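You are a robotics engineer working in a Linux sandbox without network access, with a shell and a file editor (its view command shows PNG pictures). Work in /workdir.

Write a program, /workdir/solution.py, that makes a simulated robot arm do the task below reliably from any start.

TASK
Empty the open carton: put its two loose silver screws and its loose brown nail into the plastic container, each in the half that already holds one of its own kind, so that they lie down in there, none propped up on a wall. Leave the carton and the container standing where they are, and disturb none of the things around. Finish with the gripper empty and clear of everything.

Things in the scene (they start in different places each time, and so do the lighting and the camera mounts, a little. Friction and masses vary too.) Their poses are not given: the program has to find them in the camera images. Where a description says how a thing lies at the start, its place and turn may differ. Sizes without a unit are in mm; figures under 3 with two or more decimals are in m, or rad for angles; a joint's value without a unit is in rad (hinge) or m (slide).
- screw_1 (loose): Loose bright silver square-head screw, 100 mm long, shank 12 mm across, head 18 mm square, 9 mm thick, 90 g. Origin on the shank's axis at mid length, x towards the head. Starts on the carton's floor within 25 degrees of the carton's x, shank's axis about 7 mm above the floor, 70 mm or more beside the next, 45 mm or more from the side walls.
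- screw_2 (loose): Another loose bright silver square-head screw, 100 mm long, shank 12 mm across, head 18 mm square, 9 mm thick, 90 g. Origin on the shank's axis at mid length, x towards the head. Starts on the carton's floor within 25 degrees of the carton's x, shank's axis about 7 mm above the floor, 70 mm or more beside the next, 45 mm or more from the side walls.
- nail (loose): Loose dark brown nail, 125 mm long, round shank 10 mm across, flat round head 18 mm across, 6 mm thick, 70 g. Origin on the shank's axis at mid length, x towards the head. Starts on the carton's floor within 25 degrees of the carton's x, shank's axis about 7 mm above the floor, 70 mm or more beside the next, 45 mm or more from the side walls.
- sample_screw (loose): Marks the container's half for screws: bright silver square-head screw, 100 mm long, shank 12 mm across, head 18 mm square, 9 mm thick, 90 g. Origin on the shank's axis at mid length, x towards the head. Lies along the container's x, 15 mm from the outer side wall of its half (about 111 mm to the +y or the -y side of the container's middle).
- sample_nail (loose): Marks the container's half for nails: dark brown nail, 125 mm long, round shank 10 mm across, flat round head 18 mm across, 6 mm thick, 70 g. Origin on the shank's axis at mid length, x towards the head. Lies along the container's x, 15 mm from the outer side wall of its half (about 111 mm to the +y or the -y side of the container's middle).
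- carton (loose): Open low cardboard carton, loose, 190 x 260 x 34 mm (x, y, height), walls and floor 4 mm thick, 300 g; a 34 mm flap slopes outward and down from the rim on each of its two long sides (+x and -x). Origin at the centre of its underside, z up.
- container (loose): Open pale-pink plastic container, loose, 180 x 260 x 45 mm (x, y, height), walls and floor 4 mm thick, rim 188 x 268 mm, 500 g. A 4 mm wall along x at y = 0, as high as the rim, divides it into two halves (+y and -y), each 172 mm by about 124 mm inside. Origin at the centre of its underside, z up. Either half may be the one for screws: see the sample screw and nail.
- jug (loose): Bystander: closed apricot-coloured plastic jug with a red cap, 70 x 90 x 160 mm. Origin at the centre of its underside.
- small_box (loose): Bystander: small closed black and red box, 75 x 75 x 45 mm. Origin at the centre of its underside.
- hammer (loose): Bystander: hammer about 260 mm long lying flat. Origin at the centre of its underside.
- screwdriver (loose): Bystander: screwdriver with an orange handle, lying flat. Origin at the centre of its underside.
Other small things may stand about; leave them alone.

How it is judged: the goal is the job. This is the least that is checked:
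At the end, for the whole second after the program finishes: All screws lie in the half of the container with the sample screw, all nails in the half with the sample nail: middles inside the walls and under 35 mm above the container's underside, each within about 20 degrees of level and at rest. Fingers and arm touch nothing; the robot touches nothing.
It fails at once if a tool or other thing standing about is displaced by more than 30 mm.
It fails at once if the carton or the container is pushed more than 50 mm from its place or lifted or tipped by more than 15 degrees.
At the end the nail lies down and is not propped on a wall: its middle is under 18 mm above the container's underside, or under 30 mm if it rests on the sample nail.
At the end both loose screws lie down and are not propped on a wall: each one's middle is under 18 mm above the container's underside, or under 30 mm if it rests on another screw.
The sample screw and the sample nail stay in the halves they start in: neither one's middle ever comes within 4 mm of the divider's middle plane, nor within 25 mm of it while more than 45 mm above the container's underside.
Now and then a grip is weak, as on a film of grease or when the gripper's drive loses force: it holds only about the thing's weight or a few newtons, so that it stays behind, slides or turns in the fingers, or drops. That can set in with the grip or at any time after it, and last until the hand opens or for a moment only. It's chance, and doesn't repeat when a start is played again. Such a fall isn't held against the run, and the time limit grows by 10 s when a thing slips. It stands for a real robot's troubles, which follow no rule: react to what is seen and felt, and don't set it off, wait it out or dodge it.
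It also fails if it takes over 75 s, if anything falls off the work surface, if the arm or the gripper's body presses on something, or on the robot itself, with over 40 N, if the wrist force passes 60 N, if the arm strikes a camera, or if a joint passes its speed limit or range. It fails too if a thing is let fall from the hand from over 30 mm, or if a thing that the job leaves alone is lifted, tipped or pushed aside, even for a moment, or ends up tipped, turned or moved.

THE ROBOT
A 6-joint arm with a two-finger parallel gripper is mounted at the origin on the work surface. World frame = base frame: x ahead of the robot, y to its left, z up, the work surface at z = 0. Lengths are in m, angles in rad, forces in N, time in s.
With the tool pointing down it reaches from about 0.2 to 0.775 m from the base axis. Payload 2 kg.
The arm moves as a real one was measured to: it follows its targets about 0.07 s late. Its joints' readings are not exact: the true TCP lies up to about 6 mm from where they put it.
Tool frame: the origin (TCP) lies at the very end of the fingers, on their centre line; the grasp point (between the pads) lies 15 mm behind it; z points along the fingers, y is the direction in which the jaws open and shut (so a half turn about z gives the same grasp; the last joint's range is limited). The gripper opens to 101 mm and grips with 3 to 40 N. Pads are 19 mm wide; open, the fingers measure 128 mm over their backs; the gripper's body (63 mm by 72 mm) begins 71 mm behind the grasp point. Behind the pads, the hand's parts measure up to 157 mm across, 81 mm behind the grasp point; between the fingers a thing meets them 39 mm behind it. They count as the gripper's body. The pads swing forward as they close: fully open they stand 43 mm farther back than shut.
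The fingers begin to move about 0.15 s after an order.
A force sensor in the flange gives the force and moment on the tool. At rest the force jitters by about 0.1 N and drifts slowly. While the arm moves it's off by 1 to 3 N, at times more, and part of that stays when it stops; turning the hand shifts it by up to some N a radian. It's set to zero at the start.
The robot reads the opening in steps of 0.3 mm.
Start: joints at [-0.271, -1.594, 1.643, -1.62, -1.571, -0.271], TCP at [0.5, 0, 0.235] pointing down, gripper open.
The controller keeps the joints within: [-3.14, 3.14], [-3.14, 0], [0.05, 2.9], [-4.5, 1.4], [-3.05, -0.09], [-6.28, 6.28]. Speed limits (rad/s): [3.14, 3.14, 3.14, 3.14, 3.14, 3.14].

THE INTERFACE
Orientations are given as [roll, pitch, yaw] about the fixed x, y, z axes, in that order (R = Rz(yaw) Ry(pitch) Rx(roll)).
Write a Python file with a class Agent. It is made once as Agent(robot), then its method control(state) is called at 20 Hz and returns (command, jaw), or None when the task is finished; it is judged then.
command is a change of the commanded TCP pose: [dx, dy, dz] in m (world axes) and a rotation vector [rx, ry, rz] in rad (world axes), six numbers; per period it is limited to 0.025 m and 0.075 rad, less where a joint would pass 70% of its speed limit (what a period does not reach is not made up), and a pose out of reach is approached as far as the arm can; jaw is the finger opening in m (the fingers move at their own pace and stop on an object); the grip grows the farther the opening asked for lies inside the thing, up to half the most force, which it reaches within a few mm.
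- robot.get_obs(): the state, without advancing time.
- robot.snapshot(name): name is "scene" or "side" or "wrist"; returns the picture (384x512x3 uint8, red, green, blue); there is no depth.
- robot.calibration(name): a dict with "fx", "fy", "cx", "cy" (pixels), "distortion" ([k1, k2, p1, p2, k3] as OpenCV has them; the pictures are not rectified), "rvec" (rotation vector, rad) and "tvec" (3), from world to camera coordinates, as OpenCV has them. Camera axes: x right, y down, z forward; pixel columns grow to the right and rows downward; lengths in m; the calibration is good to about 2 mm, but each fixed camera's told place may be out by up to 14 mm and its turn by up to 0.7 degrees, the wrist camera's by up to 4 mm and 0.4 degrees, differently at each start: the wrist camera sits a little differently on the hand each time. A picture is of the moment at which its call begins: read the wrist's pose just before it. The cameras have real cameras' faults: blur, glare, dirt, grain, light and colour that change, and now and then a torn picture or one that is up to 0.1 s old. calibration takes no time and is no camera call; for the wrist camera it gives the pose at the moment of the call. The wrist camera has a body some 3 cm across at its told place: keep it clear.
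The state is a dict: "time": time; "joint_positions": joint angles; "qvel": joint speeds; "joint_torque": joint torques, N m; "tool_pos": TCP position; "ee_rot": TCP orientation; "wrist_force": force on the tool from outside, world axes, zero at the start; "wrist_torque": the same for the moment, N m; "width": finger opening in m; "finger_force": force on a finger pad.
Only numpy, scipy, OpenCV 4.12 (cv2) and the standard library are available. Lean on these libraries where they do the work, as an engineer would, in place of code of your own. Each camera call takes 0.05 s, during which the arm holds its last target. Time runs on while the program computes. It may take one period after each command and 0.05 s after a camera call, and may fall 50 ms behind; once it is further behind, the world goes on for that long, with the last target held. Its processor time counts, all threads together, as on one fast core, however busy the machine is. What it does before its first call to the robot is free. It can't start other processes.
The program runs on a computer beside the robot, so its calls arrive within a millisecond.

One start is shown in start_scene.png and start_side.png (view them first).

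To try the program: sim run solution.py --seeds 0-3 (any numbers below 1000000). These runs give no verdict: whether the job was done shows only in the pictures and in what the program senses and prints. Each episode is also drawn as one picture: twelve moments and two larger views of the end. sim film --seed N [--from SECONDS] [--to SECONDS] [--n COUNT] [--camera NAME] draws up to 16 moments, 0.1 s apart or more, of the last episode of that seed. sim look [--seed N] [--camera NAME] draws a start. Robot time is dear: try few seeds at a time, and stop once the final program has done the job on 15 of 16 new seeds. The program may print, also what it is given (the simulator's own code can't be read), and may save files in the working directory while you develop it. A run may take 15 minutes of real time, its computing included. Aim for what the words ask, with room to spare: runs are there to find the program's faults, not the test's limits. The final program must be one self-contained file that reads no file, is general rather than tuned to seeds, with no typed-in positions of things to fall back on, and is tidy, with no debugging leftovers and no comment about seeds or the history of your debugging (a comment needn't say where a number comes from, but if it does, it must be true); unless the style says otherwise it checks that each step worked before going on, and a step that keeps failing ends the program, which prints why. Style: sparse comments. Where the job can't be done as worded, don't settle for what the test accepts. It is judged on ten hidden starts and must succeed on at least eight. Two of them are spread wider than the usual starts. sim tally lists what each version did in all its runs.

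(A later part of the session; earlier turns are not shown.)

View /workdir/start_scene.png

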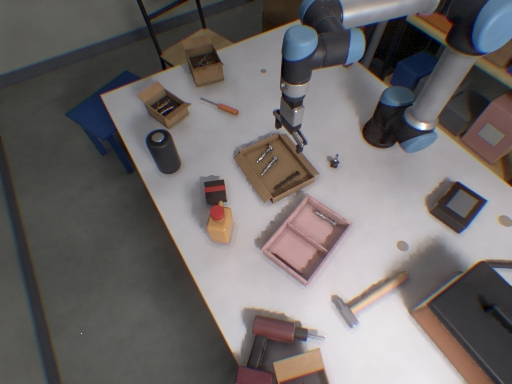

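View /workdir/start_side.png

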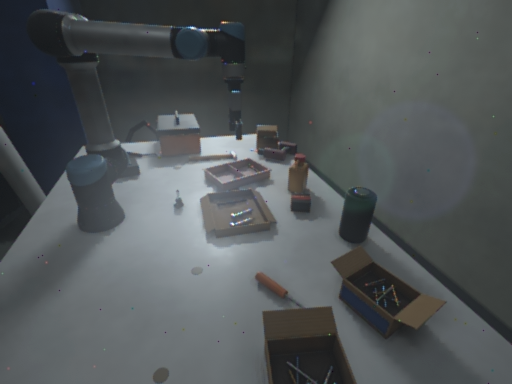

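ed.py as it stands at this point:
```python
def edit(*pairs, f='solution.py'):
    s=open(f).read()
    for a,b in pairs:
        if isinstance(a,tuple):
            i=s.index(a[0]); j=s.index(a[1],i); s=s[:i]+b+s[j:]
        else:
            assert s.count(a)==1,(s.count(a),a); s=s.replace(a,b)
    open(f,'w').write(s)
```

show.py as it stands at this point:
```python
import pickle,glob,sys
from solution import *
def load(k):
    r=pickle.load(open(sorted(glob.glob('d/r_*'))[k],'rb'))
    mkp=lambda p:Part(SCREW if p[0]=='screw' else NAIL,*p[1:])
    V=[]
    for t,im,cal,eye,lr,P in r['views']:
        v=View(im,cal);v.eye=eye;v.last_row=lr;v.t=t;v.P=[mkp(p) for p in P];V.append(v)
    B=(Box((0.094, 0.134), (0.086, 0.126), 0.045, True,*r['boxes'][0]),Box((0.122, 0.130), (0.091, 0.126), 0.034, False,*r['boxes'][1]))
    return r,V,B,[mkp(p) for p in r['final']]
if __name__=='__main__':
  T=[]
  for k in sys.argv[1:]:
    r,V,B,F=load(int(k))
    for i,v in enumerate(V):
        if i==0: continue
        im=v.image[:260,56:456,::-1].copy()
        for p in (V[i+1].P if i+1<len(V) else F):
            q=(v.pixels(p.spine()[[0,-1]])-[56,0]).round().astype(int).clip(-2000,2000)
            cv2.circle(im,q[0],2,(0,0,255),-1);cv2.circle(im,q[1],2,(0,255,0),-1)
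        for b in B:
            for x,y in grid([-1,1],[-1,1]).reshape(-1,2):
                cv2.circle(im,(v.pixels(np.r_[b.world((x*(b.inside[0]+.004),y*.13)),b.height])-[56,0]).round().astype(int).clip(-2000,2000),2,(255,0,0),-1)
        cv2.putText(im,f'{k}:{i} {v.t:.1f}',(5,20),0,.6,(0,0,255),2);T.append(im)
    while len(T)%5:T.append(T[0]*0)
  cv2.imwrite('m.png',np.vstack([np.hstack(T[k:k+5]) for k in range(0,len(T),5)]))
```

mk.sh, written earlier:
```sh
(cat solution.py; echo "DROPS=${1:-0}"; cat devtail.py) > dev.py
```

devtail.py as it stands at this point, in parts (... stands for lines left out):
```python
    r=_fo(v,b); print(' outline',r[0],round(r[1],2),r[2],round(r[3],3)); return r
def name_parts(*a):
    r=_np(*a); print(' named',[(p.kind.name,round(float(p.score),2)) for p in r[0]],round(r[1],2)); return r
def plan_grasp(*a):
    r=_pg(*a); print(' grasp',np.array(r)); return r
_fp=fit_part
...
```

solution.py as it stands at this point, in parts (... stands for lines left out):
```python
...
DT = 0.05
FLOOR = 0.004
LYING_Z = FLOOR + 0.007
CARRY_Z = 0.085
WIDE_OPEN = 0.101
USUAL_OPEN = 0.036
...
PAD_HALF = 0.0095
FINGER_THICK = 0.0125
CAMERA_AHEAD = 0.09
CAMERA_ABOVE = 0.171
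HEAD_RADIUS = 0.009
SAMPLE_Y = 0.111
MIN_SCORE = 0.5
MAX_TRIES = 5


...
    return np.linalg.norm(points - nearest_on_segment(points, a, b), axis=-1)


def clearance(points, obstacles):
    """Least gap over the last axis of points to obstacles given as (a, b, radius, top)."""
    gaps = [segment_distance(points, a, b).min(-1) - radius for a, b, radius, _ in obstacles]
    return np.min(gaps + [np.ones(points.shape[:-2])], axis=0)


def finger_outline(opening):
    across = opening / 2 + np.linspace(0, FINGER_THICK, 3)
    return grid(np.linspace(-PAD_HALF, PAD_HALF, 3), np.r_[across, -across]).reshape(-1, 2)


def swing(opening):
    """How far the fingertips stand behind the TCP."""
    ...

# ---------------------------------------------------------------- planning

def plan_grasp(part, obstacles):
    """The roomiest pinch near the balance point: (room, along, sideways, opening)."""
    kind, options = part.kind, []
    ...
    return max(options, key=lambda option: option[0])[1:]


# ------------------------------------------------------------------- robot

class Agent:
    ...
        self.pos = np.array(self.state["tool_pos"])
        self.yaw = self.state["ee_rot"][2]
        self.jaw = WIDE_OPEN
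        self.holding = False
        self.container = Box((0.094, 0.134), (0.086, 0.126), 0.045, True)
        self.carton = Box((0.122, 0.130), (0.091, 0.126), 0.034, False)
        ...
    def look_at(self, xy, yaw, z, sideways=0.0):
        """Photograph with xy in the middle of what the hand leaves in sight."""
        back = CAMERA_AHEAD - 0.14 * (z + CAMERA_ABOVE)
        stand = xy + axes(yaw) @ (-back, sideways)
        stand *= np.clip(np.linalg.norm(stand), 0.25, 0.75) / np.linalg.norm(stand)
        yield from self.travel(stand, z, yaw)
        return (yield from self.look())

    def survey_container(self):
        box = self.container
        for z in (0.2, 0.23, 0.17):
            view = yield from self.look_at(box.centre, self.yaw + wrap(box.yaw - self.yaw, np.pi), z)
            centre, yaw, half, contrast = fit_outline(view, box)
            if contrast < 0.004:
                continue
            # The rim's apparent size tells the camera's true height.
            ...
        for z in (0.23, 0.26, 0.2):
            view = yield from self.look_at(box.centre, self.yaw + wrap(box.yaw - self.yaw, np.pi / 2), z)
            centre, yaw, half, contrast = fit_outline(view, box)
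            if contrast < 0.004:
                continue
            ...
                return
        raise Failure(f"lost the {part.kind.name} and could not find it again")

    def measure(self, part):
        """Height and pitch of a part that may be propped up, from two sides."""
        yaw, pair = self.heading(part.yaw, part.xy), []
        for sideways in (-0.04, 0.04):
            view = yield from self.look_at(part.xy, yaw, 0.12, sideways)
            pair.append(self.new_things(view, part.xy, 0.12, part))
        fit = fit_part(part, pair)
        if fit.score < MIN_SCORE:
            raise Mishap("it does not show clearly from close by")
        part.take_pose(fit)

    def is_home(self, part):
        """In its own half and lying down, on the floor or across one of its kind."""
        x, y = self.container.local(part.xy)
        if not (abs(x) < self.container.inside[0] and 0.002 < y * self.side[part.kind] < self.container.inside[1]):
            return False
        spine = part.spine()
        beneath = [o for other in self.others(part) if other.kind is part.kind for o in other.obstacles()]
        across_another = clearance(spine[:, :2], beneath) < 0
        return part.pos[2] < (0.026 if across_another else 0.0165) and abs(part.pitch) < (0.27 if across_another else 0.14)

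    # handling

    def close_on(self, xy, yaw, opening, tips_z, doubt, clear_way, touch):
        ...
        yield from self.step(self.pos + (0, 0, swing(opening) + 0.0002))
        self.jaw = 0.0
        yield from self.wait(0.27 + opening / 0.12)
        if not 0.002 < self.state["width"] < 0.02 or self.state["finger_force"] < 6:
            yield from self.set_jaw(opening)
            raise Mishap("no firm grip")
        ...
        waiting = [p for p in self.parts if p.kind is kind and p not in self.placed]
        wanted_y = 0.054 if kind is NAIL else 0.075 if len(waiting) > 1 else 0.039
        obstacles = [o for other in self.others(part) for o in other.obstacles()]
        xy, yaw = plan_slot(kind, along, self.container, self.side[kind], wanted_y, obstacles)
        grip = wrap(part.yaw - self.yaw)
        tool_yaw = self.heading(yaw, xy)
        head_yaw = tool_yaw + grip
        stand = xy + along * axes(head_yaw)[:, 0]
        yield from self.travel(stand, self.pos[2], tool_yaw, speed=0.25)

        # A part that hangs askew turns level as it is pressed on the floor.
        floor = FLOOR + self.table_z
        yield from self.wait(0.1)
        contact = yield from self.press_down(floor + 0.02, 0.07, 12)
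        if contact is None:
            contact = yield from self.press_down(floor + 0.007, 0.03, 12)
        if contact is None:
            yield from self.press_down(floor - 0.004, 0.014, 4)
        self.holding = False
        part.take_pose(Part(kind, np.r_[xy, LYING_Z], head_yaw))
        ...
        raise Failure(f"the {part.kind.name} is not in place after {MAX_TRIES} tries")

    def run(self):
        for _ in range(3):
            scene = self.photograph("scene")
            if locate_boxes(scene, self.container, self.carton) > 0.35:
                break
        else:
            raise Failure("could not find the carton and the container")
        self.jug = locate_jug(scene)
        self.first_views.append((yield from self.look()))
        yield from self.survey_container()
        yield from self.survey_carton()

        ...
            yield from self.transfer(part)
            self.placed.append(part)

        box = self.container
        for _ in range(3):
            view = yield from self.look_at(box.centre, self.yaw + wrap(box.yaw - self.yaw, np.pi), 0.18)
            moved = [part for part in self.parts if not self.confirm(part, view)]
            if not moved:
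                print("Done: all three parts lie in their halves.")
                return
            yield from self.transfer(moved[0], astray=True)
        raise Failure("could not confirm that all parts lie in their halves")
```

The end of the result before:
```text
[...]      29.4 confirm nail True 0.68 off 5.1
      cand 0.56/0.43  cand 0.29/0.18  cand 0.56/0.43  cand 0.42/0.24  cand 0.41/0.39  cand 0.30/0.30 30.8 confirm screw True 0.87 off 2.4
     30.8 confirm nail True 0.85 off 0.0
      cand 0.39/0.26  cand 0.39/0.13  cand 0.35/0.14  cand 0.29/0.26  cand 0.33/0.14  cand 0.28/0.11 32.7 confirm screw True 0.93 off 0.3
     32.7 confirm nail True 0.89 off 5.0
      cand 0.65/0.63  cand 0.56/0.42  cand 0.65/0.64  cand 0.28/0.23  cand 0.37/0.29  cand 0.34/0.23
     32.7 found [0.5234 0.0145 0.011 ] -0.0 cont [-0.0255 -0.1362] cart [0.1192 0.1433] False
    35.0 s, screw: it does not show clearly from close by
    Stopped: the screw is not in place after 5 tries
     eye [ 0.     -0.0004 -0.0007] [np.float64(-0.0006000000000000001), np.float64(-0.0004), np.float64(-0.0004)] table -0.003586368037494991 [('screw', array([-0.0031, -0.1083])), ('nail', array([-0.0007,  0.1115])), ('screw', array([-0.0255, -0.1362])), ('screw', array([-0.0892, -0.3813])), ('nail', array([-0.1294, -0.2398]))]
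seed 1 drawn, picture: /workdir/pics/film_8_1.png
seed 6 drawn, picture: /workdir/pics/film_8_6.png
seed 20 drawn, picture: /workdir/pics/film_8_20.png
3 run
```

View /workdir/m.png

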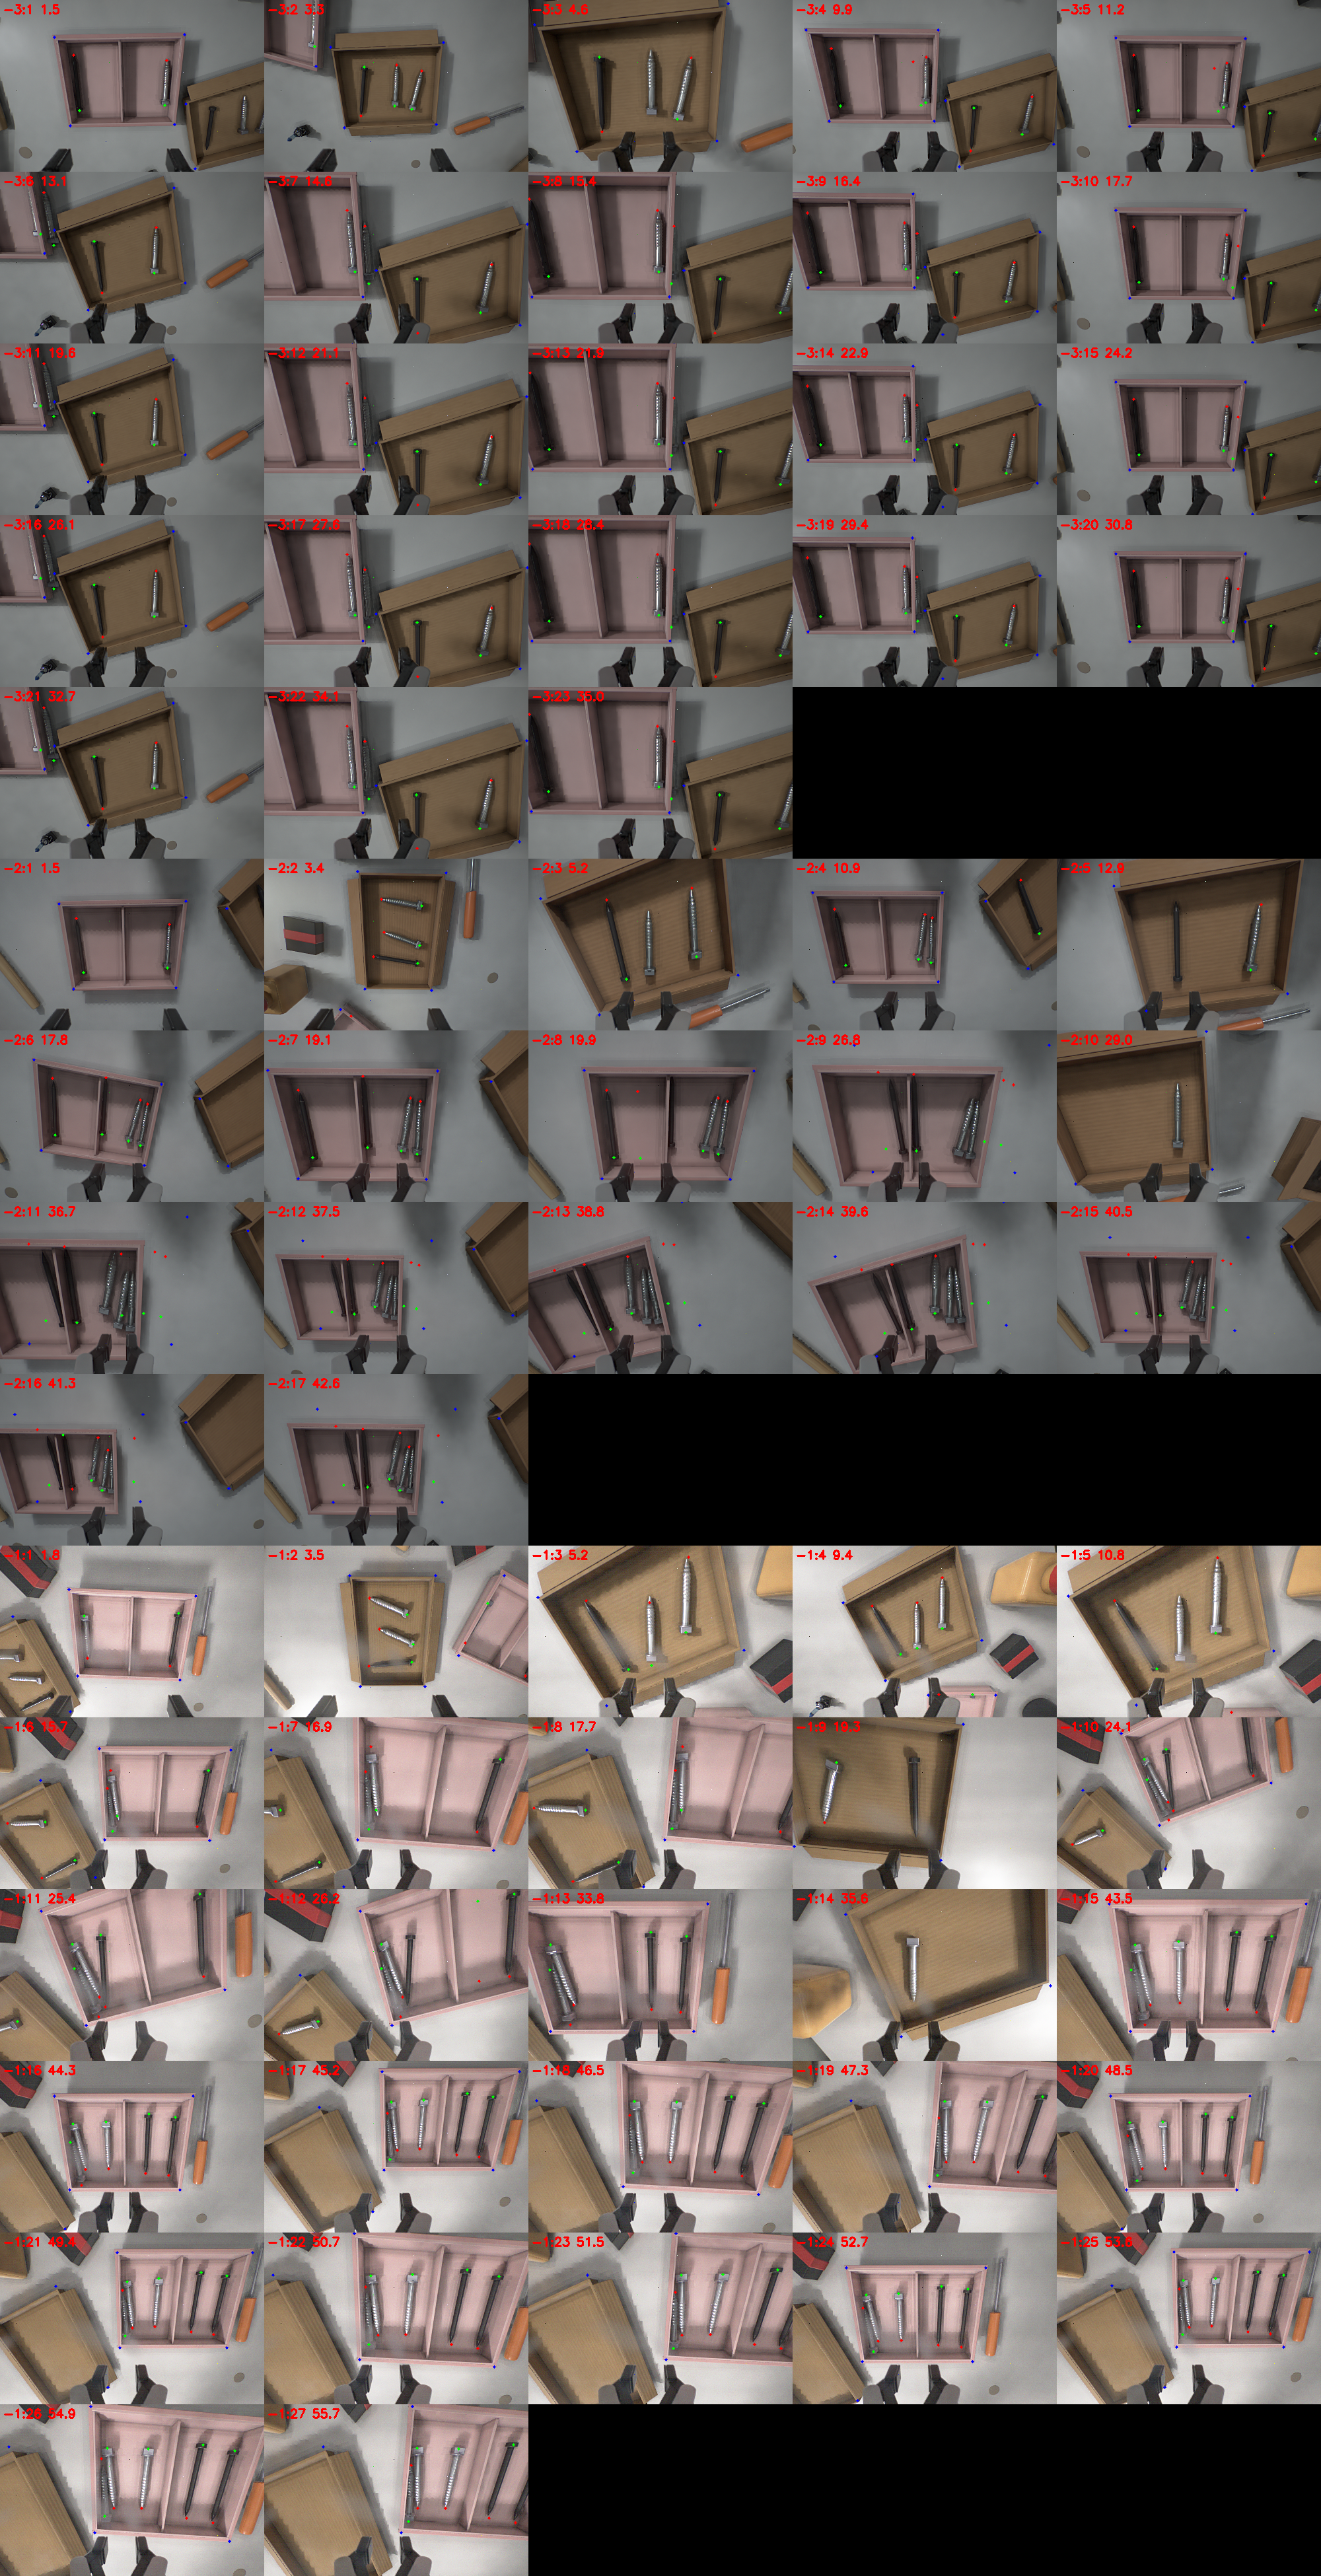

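```bash
cd /workdir; cat > e3.py <<'E'
from ed import edit
edit(
('CARRY_Z = 0.085','CARRY_Z = 0.07'),
(('def finger_outline','def swing'),'''def footprint(opening):
    """Points over both fingertips and the gap they sweep."""
    reach = opening / 2 + FINGER_THICK
    return grid(np.linspace(-PAD_HALF, PAD_HALF, 5), np.linspace(-reach, reach, 17)).reshape(-1, 2)


'''),
(('def clearance','def footprint'),'''def clearance(points, obstacles):
    """Least gap over the last axis of points to obstacles given as (a, b, radius, top); 0.05 at most."""
    gap = np.full(points.shape[:-2], 0.05)
    low, high = points.reshape(-1, 2).min(0), points.reshape(-1, 2).max(0)
    for a, b, radius, _ in obstacles:
        if segment_distance((low + high) / 2, a, b) - radius < np.linalg.norm(high - low) / 2 + 0.05:
            gap = np.minimum(gap, segment_distance(points, a, b).min(-1) - radius)
    return gap


'''),
(('def plan_grasp','# ------------------------------------------------------------------- robot'),'''def plan_grasp(part, obstacles, stride=0.003):
    """The roomiest pinch near the balance point: (room, along, sideways, opening)."""
    kind, options = part.kind, []
    sideways = np.arange(-0.008, 0.0081, 0.002)
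    for along in np.arange(0.025 - kind.length / 2, kind.length / 2 - kind.head - PAD_HALF - 0.003, stride):
        point = part.at(along)
        in_way = [o for o in obstacles if o[3] > point[2] - 0.014]
        for opening in (USUAL_OPEN, 0.028, 0.022, 0.018):
            outline = footprint(opening) + grid([0.0], sideways)
            gap = clearance(point[:2] + outline @ axes(part.yaw).T, in_way)
            room = np.minimum(gap, opening / 2 - kind.radius - np.abs(sideways))
            merit = room + 2 * room.clip(None, 0.003) - 0.15 * abs(along - kind.balance) - 0.1 * np.abs(sideways)
            k = merit.argmax()
            options.append((merit[k], room[k], along, sideways[k], opening))
    return max(options)[1:]


def plan_drag(part, obstacles):
    """A pinch on the head's two faces and a pull that frees the part: (room, xy, shift)."""
    head = part.at(part.kind.length / 2 - part.kind.head / 2)[:2]
    outline = footprint(HEAD_OPEN) @ axes(part.yaw + np.pi / 2).T
    grips = head + np.outer(np.linspace(-0.008, 0.008, 9), axes(part.yaw)[:, 1])
    xy = grips[clearance(grips[:, None] + outline, obstacles).clip(None, 0.005).argmax()]
    spine = part.spine()[:, :2]
    pinched = min(clearance(spine, obstacles), HEAD_RADIUS) - 0.002
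    options = [(-1.0, -1.0, np.zeros(2))]
    for turn in np.radians(np.arange(0, 360, 30)):
        for distance in (0.025, 0.05, 0.09):
            shift = distance * axes(part.yaw + turn)[:, 0]
            path = np.linspace(0, 1, 12)[:, None, None] * shift
            if clearance(spine + path, obstacles).min() < pinched:
                break
            moved = replace(part, pos=part.pos + np.r_[shift, 0])
            room = min(clearance(xy + outline + path, obstacles).min(), 0.005)
            after = min(plan_grasp(moved, obstacles, 0.015)[0], 0.008)
            options.append((room + after - 0.03 * distance, min(room, after), shift))
            if after >= 0.008:
                break
    _, room, shift = max(options, key=lambda option: option[0])
    return room, xy, shift


def plan_slot(kind, along, container, side, wanted_y, obstacles):
    """A free place for a part held at `along`, with room to open the fingers: (room, xy, yaw)."""
    spots = grid(np.array([0, -0.02, 0.02]), side * np.arange(0.027, 0.1, 0.003)).reshape(-1, 2)
    spine = grid(np.linspace(-0.5, 0.5, 26) * kind.length, [0.0])[0]
    fingers = np.vstack([footprint(RELEASE_OPEN)[::2] + (k * along, 0) for k in (-1, 1)])
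    options = []
    for turn in np.radians([0, -15, 15, -30, 30, -45, 45, -70, 70, 90]):
        body, hand = (container.world(spots[:, None] + p @ axes(turn).T) for p in (spine, fingers))
        to_walls, to_parts = (np.minimum(clearance(body, things) - HEAD_RADIUS, clearance(hand, things))
                              for things in (container.obstacles(), obstacles))
        merit = (10 * to_walls.clip(None, 0.006) + to_parts.clip(None, 0.005) - 0.005 * abs(turn)
                 - 0.05 * np.abs(spots - (0, side * wanted_y)).sum(-1))
        k = merit.argmax()
        options.append((merit[k], min(to_walls[k], to_parts[k]), container.world(spots[k]), container.yaw + turn))
    return max(options, key=lambda option: option[0])[1:]


'''),
(('    def measure(self','        fit = fit_part(part, pair)'),'''    def measure(self, part):
        """Height and pitch of a part that may be propped up, from two views that no wall blocks."""
        yaw, pair = self.heading(part.yaw, part.xy), []
        walls = [o for box in self.boxes for o in box.obstacles()]

        def openness(offsets):
            at_rim = part.spine()[:, :2] + 0.12 * np.multiply.outer(offsets, axes(yaw)[:, 1])[:, None]
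            return clearance(at_rim[:, :, None], walls).clip(-0.002, 0.008).mean(1).min()
        for sideways in max([(-0.04, 0.04), (0, 0.07), (0, -0.07)], key=openness):
            view = yield from self.look_at(part.xy, yaw, 0.12, sideways)
            pair.append(self.new_things(view, part.xy, 0.12, part))
'''),
('''        stand = xy + axes(yaw) @ (-back, sideways)''','''        stand = xy + axes(yaw) @ (-back, sideways - CAMERA_LEFT)'''),
('CAMERA_ABOVE =','CAMERA_LEFT = -0.011\nCAMERA_ABOVE ='),
(('        spine = part.spine()\n        beneath','    # handling'),'''        spine = part.spine()[:, :2]
        to_walls = clearance(spine[:, None], self.container.obstacles())
        if to_walls[1:-1].min() < -0.001 or to_walls[[0, -1]].max() < 0.004:
            return False
        alike = [o for other in self.others(part) if other.kind is part.kind for o in other.obstacles()]
        highest, steepest = (0.03, 0.3) if clearance(spine, alike) < 0.002 else (0.023, 0.2)
        return part.pos[2] < highest and abs(part.pitch) < steepest

'''),
('self.state["width"] < 0.02 or','self.state["width"] < 0.0125 or'),
('        xy, yaw = plan_slot','        room, xy, yaw = plan_slot'),
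('tool_yaw, speed=0.25)','tool_yaw, speed=0.2)'),
(('        contact = yield from self.press_down(floor + 0.02','        self.holding = False'),'''        contact = yield from self.press_down(floor + (0.007 if room > 0.002 else 0.035), 0.07, 12)
        if contact is None:
            yield from self.wait(0.1)
            yield from self.press_down(floor - 0.004, 0.015, 4 if room > 0.002 else 8)
'''),
(('        box = self.container\n        for _ in range(3):\n            view','XXX') if False else '''        for _ in range(3):
            view = yield from self.look_at(box.centre, self.yaw + wrap(box.yaw - self.yaw, np.pi), 0.18)
            moved = [part for part in self.parts if not self.confirm(part, view)]
            if not moved:
                print("Done: all three parts lie in their halves.")
                return
            yield from self.transfer(moved[0], astray=True)
        raise Failure("could not confirm that all parts lie in their halves")
''','''        view = yield from self.look_at(box.centre, self.yaw + wrap(box.yaw - self.yaw, np.pi), 0.2)
        centre, yaw, _, contrast = fit_outline(view, box)
        if contrast < MIN_CONTRAST or np.linalg.norm(centre - box.centre) > 0.02:
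            raise Failure("the container is no longer where it stood")
        box.centre, box.yaw = centre, yaw
        for part in [p for p in self.parts if not (self.confirm(p, view) and self.is_home(p))]:
            yield from self.transfer(part, astray=True)
        yield from self.rise(0.12)
        print("Done: all three parts lie in their halves.")
'''),
('MAX_TRIES =','MIN_CONTRAST = 0.01\nMAX_TRIES ='),
)
s=open('solution.py').read().replace('contrast < 0.004','contrast < MIN_CONTRAST');open('solution.py','w').write(s)
E
python3 e3.py; sed -i 's/^def plan_grasp(\*a):/def plan_grasp(*a):\n    if len(a)>2: return _pg(*a)/' devtail.py
sh mk.sh 2; sim run dev.py --seeds 1,20 ; python3 show.py -2 -1
```

View /workdir/m.png

```text
seed 1: ran (31.6 s, 2.5 s of it while the program computed)
  peaks (forces smoothed over 0.04 s; joint_speed as a share of its limit): {'wrist_N': 16.01, 'joint_speed': 0.48}
  printed:
     outline [0.5215 0.1346] 3.07 [0.0935 0.133 ] 0.043
     named [('nail', 0.56), ('screw', 0.86)] 1.27
     outline [ 0.5906 -0.2541] 0.68 [0.1195 0.1285] 0.065
     named [('screw', 0.93), ('screw', 0.93), ('nail', 0.9)] 2.13
     5.2 confirm screw True 0.94 off 3.2
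     grasp [0.012 0.008 0.    0.036]
     8.5 held screw 0.0105 18.3 table -0.004066191320555241
    10.3 s, screw: it slipped from the fingers
     11.1 confirm screw True 0.84 off 2.0
      cand 0.83/0.83  cand 0.35/0.34  cand 0.83/0.83  cand 0.38/0.18  cand 0.45/0.32  cand 0.83/0.83
     11.1 found [0.527  0.0774 0.011 ] 0.0 cont [-0.0099  0.0567] cart [0.1592 0.2976] True
     13.1 confirm nail True 0.89 off 2.6
     grasp [0.013  0.0045 0.     0.036 ]
     15.8 held nail 0.0083 18.2 table -0.003935605089934478
    17.4 s, nail: it slipped from the fingers
     18.1 confirm screw True 0.87 off 0.9
     18.1 confirm screw True 0.73 off 1.0
      cand 0.74/0.74  cand 0.70/0.65  cand 0.81/0.79  cand 0.30/0.30  cand 0.69/0.54  cand 0.67/0.59
     18.1 found [0.5394 0.0597 0.011 ] -0.0 cont [-0.0235  0.0735] cart [0.1577 0.2761] False
     20.2 measured 0.79 [0.54   0.0599 0.01  ] 0.02 cont [-0.0241  0.0733] cart [0.1582 0.2758] False
     grasp [-0.0002  0.0435  0.004   0.018 ]
     drag (np.float64(-8.673617379884035e-19), array([0.4805, 0.0614]), array([-0.0216, -0.0127]))
     27.9 confirm screw True 0.80 off 4.0
     27.9 confirm screw True 0.84 off 3.1
      cand 0.89/0.87  cand 0.89/0.87  cand 0.32/0.32  cand 0.89/0.87  cand 0.32/0.32  cand 0.89/0.87
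     27.9 found [0.5191 0.0459 0.011 ] 0.0 cont [-0.0042  0.0887] cart [0.1332 0.2781] False
     30.1 confirm nail True 0.89 off 2.4
     grasp [-0.      0.0045 -0.004   0.018 ]
     drag (-1.0, array([0.4574, 0.0486]), array([0., 0.]))
    Stopped: no room for the fingers beside the nail
     eye [ 0.      0.0024 -0.0022] [np.float64(0.0024000000000000002), np.float64(0.0024000000000000002), np.float64(0.0024000000000000002)] table -0.003935605089934478 [('nail', array([-0.0005, -0.1111])), ('screw', array([-0.0004,  0.1125])), ('screw', array([-0.1472,  0.4424])), ('screw', array([-0.0133,  0.0554])), ('nail', array([-0.002 ,  0.0877]))]
seed 20: stopped at 75.00 s: out of time (75.0 s, 9.99 s of it while the program computed)
  peaks (forces smoothed over 0.04 s; joint_speed as a share of its limit): {'wrist_N': 24.48, 'joint_speed': 0.53}
  printed:
     outline [0.5229 0.1537] 0.19 [0.0935 0.133 ] 0.046
     named [('screw', 0.85), ('nail', 0.85)] 2.33
     outline [ 0.4829 -0.1675] 0.47 [0.1195 0.129 ] 0.064
     named [('screw', 0.94), ('screw', 0.93), ('nail', 0.89)] 2.16
     4.5 confirm screw True 0.93 off 0.3
     grasp [0.012 0.008 0.    0.036]
     7.8 held screw 0.0105 18.2 table -0.0035898499357738967
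    9.2 s, screw: it slipped from the fingers
     9.9 confirm screw True 0.80 off 0.9
      cand 0.59/0.55  cand 0.21/-0.22  cand 0.40/0.40  cand 0.39/0.39  cand 0.43/0.37  cand 0.42/0.24 11.3 confirm screw True 0.87 off 1.3
     11.3 confirm nail True 0.85 off 0.0
      cand 0.44/0.41  cand 0.28/0.27  cand 0.37/0.12  cand 0.32/-0.15  cand 0.23/0.17  cand 0.32/0.31 13.2 confirm screw True 0.93 off 0.6
     13.2 confirm nail True 0.89 off 0.7
      cand 0.63/0.59  cand 0.56/0.55  cand 0.27/0.19  cand 0.28/0.19  cand 0.44/0.29  cand 0.35/0.21  cand 0.62/0.55  cand 0.51/0.47  cand 0.62/0.59  cand 0.44/0.30  cand 0.50/0.36  cand 0.48/0.41 17.0 confirm nail True 0.91 off 4.4
      cand 0.64/0.30  cand 0.62/0.25  cand 0.40/0.34  cand 0.42/0.42  cand 0.29/0.18  cand 0.38/0.38 18.7 confirm nail True 0.86 off 2.8
      cand 0.31/0.03  cand 0.39/0.22  cand 0.41/0.02  cand 0.35/0.16  cand 0.26/0.17  cand 0.33/0.21 20.6 confirm screw True 0.93 off 6.8
     20.6 confirm nail True 0.61 off 4.5
      cand 0.64/0.57  cand 0.34/0.20  cand 0.38/0.38  cand 0.26/0.17  cand 0.32/0.32  cand 0.23/0.17
     20.6 found [0.5307 0.0106 0.011 ] 0.0 cont [-0.0194 -0.1421] cart [0.1234 0.137 ] False
     22.9 measured 0.68 [0.5382 0.0128 0.0087] 0.07 cont [-0.0115 -0.1413] cart [0.1312 0.1355] False
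     grasp [-0.0034  0.008  -0.004   0.018 ]
     drag (np.float64(-0.001787076184974303), array([ 0.4942, -0.0008]), array([-0.0893, -0.0113]))
     32.2 confirm screw True 0.86 off 1.2
     32.2 confirm nail True 0.89 off 2.3
      cand 0.55/0.55  cand 0.48/0.24  cand 0.44/0.42  cand 0.31/-0.03  cand 0.42/0.41  cand 0.38/0.33 33.7 confirm screw True 0.83 off 2.8
     33.7 confirm nail True 0.89 off 3.6
      cand 0.51/0.47  cand 0.39/0.24  cand 0.44/0.33  cand 0.40/0.12  cand 0.29/-0.16  cand 0.35/0.14 35.6 confirm screw True 0.93 off 4.9
     35.6 confirm nail True 0.87 off 3.4
      cand 0.22/0.17  cand 0.24/0.13  cand 0.23/0.10  cand 0.20/0.15  cand 0.31/0.17  cand 0.24/0.10 36.6 confirm screw True 0.93 off 0.4
     36.6 confirm nail True 0.87 off 0.4
      cand 0.31/0.05  cand 0.21/0.15  cand 0.32/-0.04  cand 0.29/0.16  cand 0.21/0.11  cand 0.32/-0.08 38.6 confirm nail True 0.86 off 3.4
      cand 0.62/0.21  cand 0.57/0.20  cand 0.40/0.11  cand 0.47/0.24  cand 0.35/0.21  cand 0.34/0.32 40.2 confirm screw True 0.86 off 4.0
      cand 0.56/0.56  cand 0.59/0.46  cand 0.59/0.39  cand 0.53/0.53  cand 0.46/0.33  cand 0.44/0.31
     40.2 found [ 0.448  -0.0071  0.011 ] -0.0 cont [-0.1039 -0.1436] cart [0.0418 0.1587] False
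     42.3 confirm screw True 0.64 off 9.5
     grasp [ 0.01   0.026 -0.002  0.036]
     48.2 held screw 0.0105 17.6 table -0.0033675680498712023
     52.0 confirm screw True 0.85 off 7.0
     53.5 confirm screw True 0.93 off 3.7
     grasp [0.012 0.008 0.    0.036]
     56.3 held screw 0.0105 18.4 table -0.003886001263749824
    58.0 s, screw: it slipped from the fingers
     58.8 confirm screw True 0.80 off 3.3
     58.8 confirm screw True 0.82 off 0.8
      cand 0.51/0.50  cand 0.46/0.38  cand 0.31/0.24  cand 0.41/0.29  cand 0.31/0.20  cand 0.28/0.27 60.1 confirm screw True 0.87 off 1.6
     60.1 confirm nail True 0.86 off 4.0
     60.1 confirm screw True 0.87 off 1.7
      cand 0.41/0.41  cand 0.42/0.42  cand 0.35/0.29  cand 0.31/0.15  cand 0.33/0.06  cand 0.32/0.32 62.0 confirm nail True 0.88 off 2.3
      cand 0.48/0.48  cand 0.50/0.33  cand 0.27/0.20  cand 0.31/0.30  cand 0.43/0.42  cand 0.31/0.29  cand 0.60/0.55  cand 0.53/0.48  cand 0.48/0.42  cand 0.63/0.57  cand 0.43/0.28  cand 0.51/0.38  cand 0.62/0.28  cand 0.65/0.24  cand 0.42/0.38  cand 0.30/0.21  cand 0.32/0.32  cand 0.26/0.14 67.5 confirm nail True 0.88 off 2.9
      cand 0.32/0.15  cand 0.37/0.17  cand 0.39/0.07  cand 0.27/0.27  cand 0.28/0.18  cand 0.33/0.33 69.4 confirm nail True 0.64 off 2.9
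      cand 0.53/0.53  cand 0.49/0.29  cand 0.36/0.28  cand 0.44/0.44  cand 0.46/0.46  cand 0.30/0.29 70.8 confirm screw True 0.79 off 1.8
     70.8 confirm screw True 0.82 off 1.7
      cand 0.52/0.48  cand 0.46/0.37  cand 0.32/0.23  cand 0.32/0.22  cand 0.41/0.30  cand 0.26/0.07
     70.8 found [0.52   0.0124 0.011 ] -0.0 cont [-0.0295 -0.1383] cart [0.1148 0.1434] False
    72.8 s, screw: it does not show clearly from close by
     73.9 confirm screw True 0.79 off 1.0
     73.9 confirm screw True 0.84 off 1.5
     73.9 confirm nail True 0.61 off 2.3
      cand 0.53/0.42  cand 0.60/0.58  cand 0.48/0.35  cand 0.42/0.26  cand 0.30/0.17  cand 0.41/0.29
seed 1 drawn, picture: /workdir/pics/film_10_1.png
seed 20 drawn, picture: /workdir/pics/film_10_20.png
2 run
```

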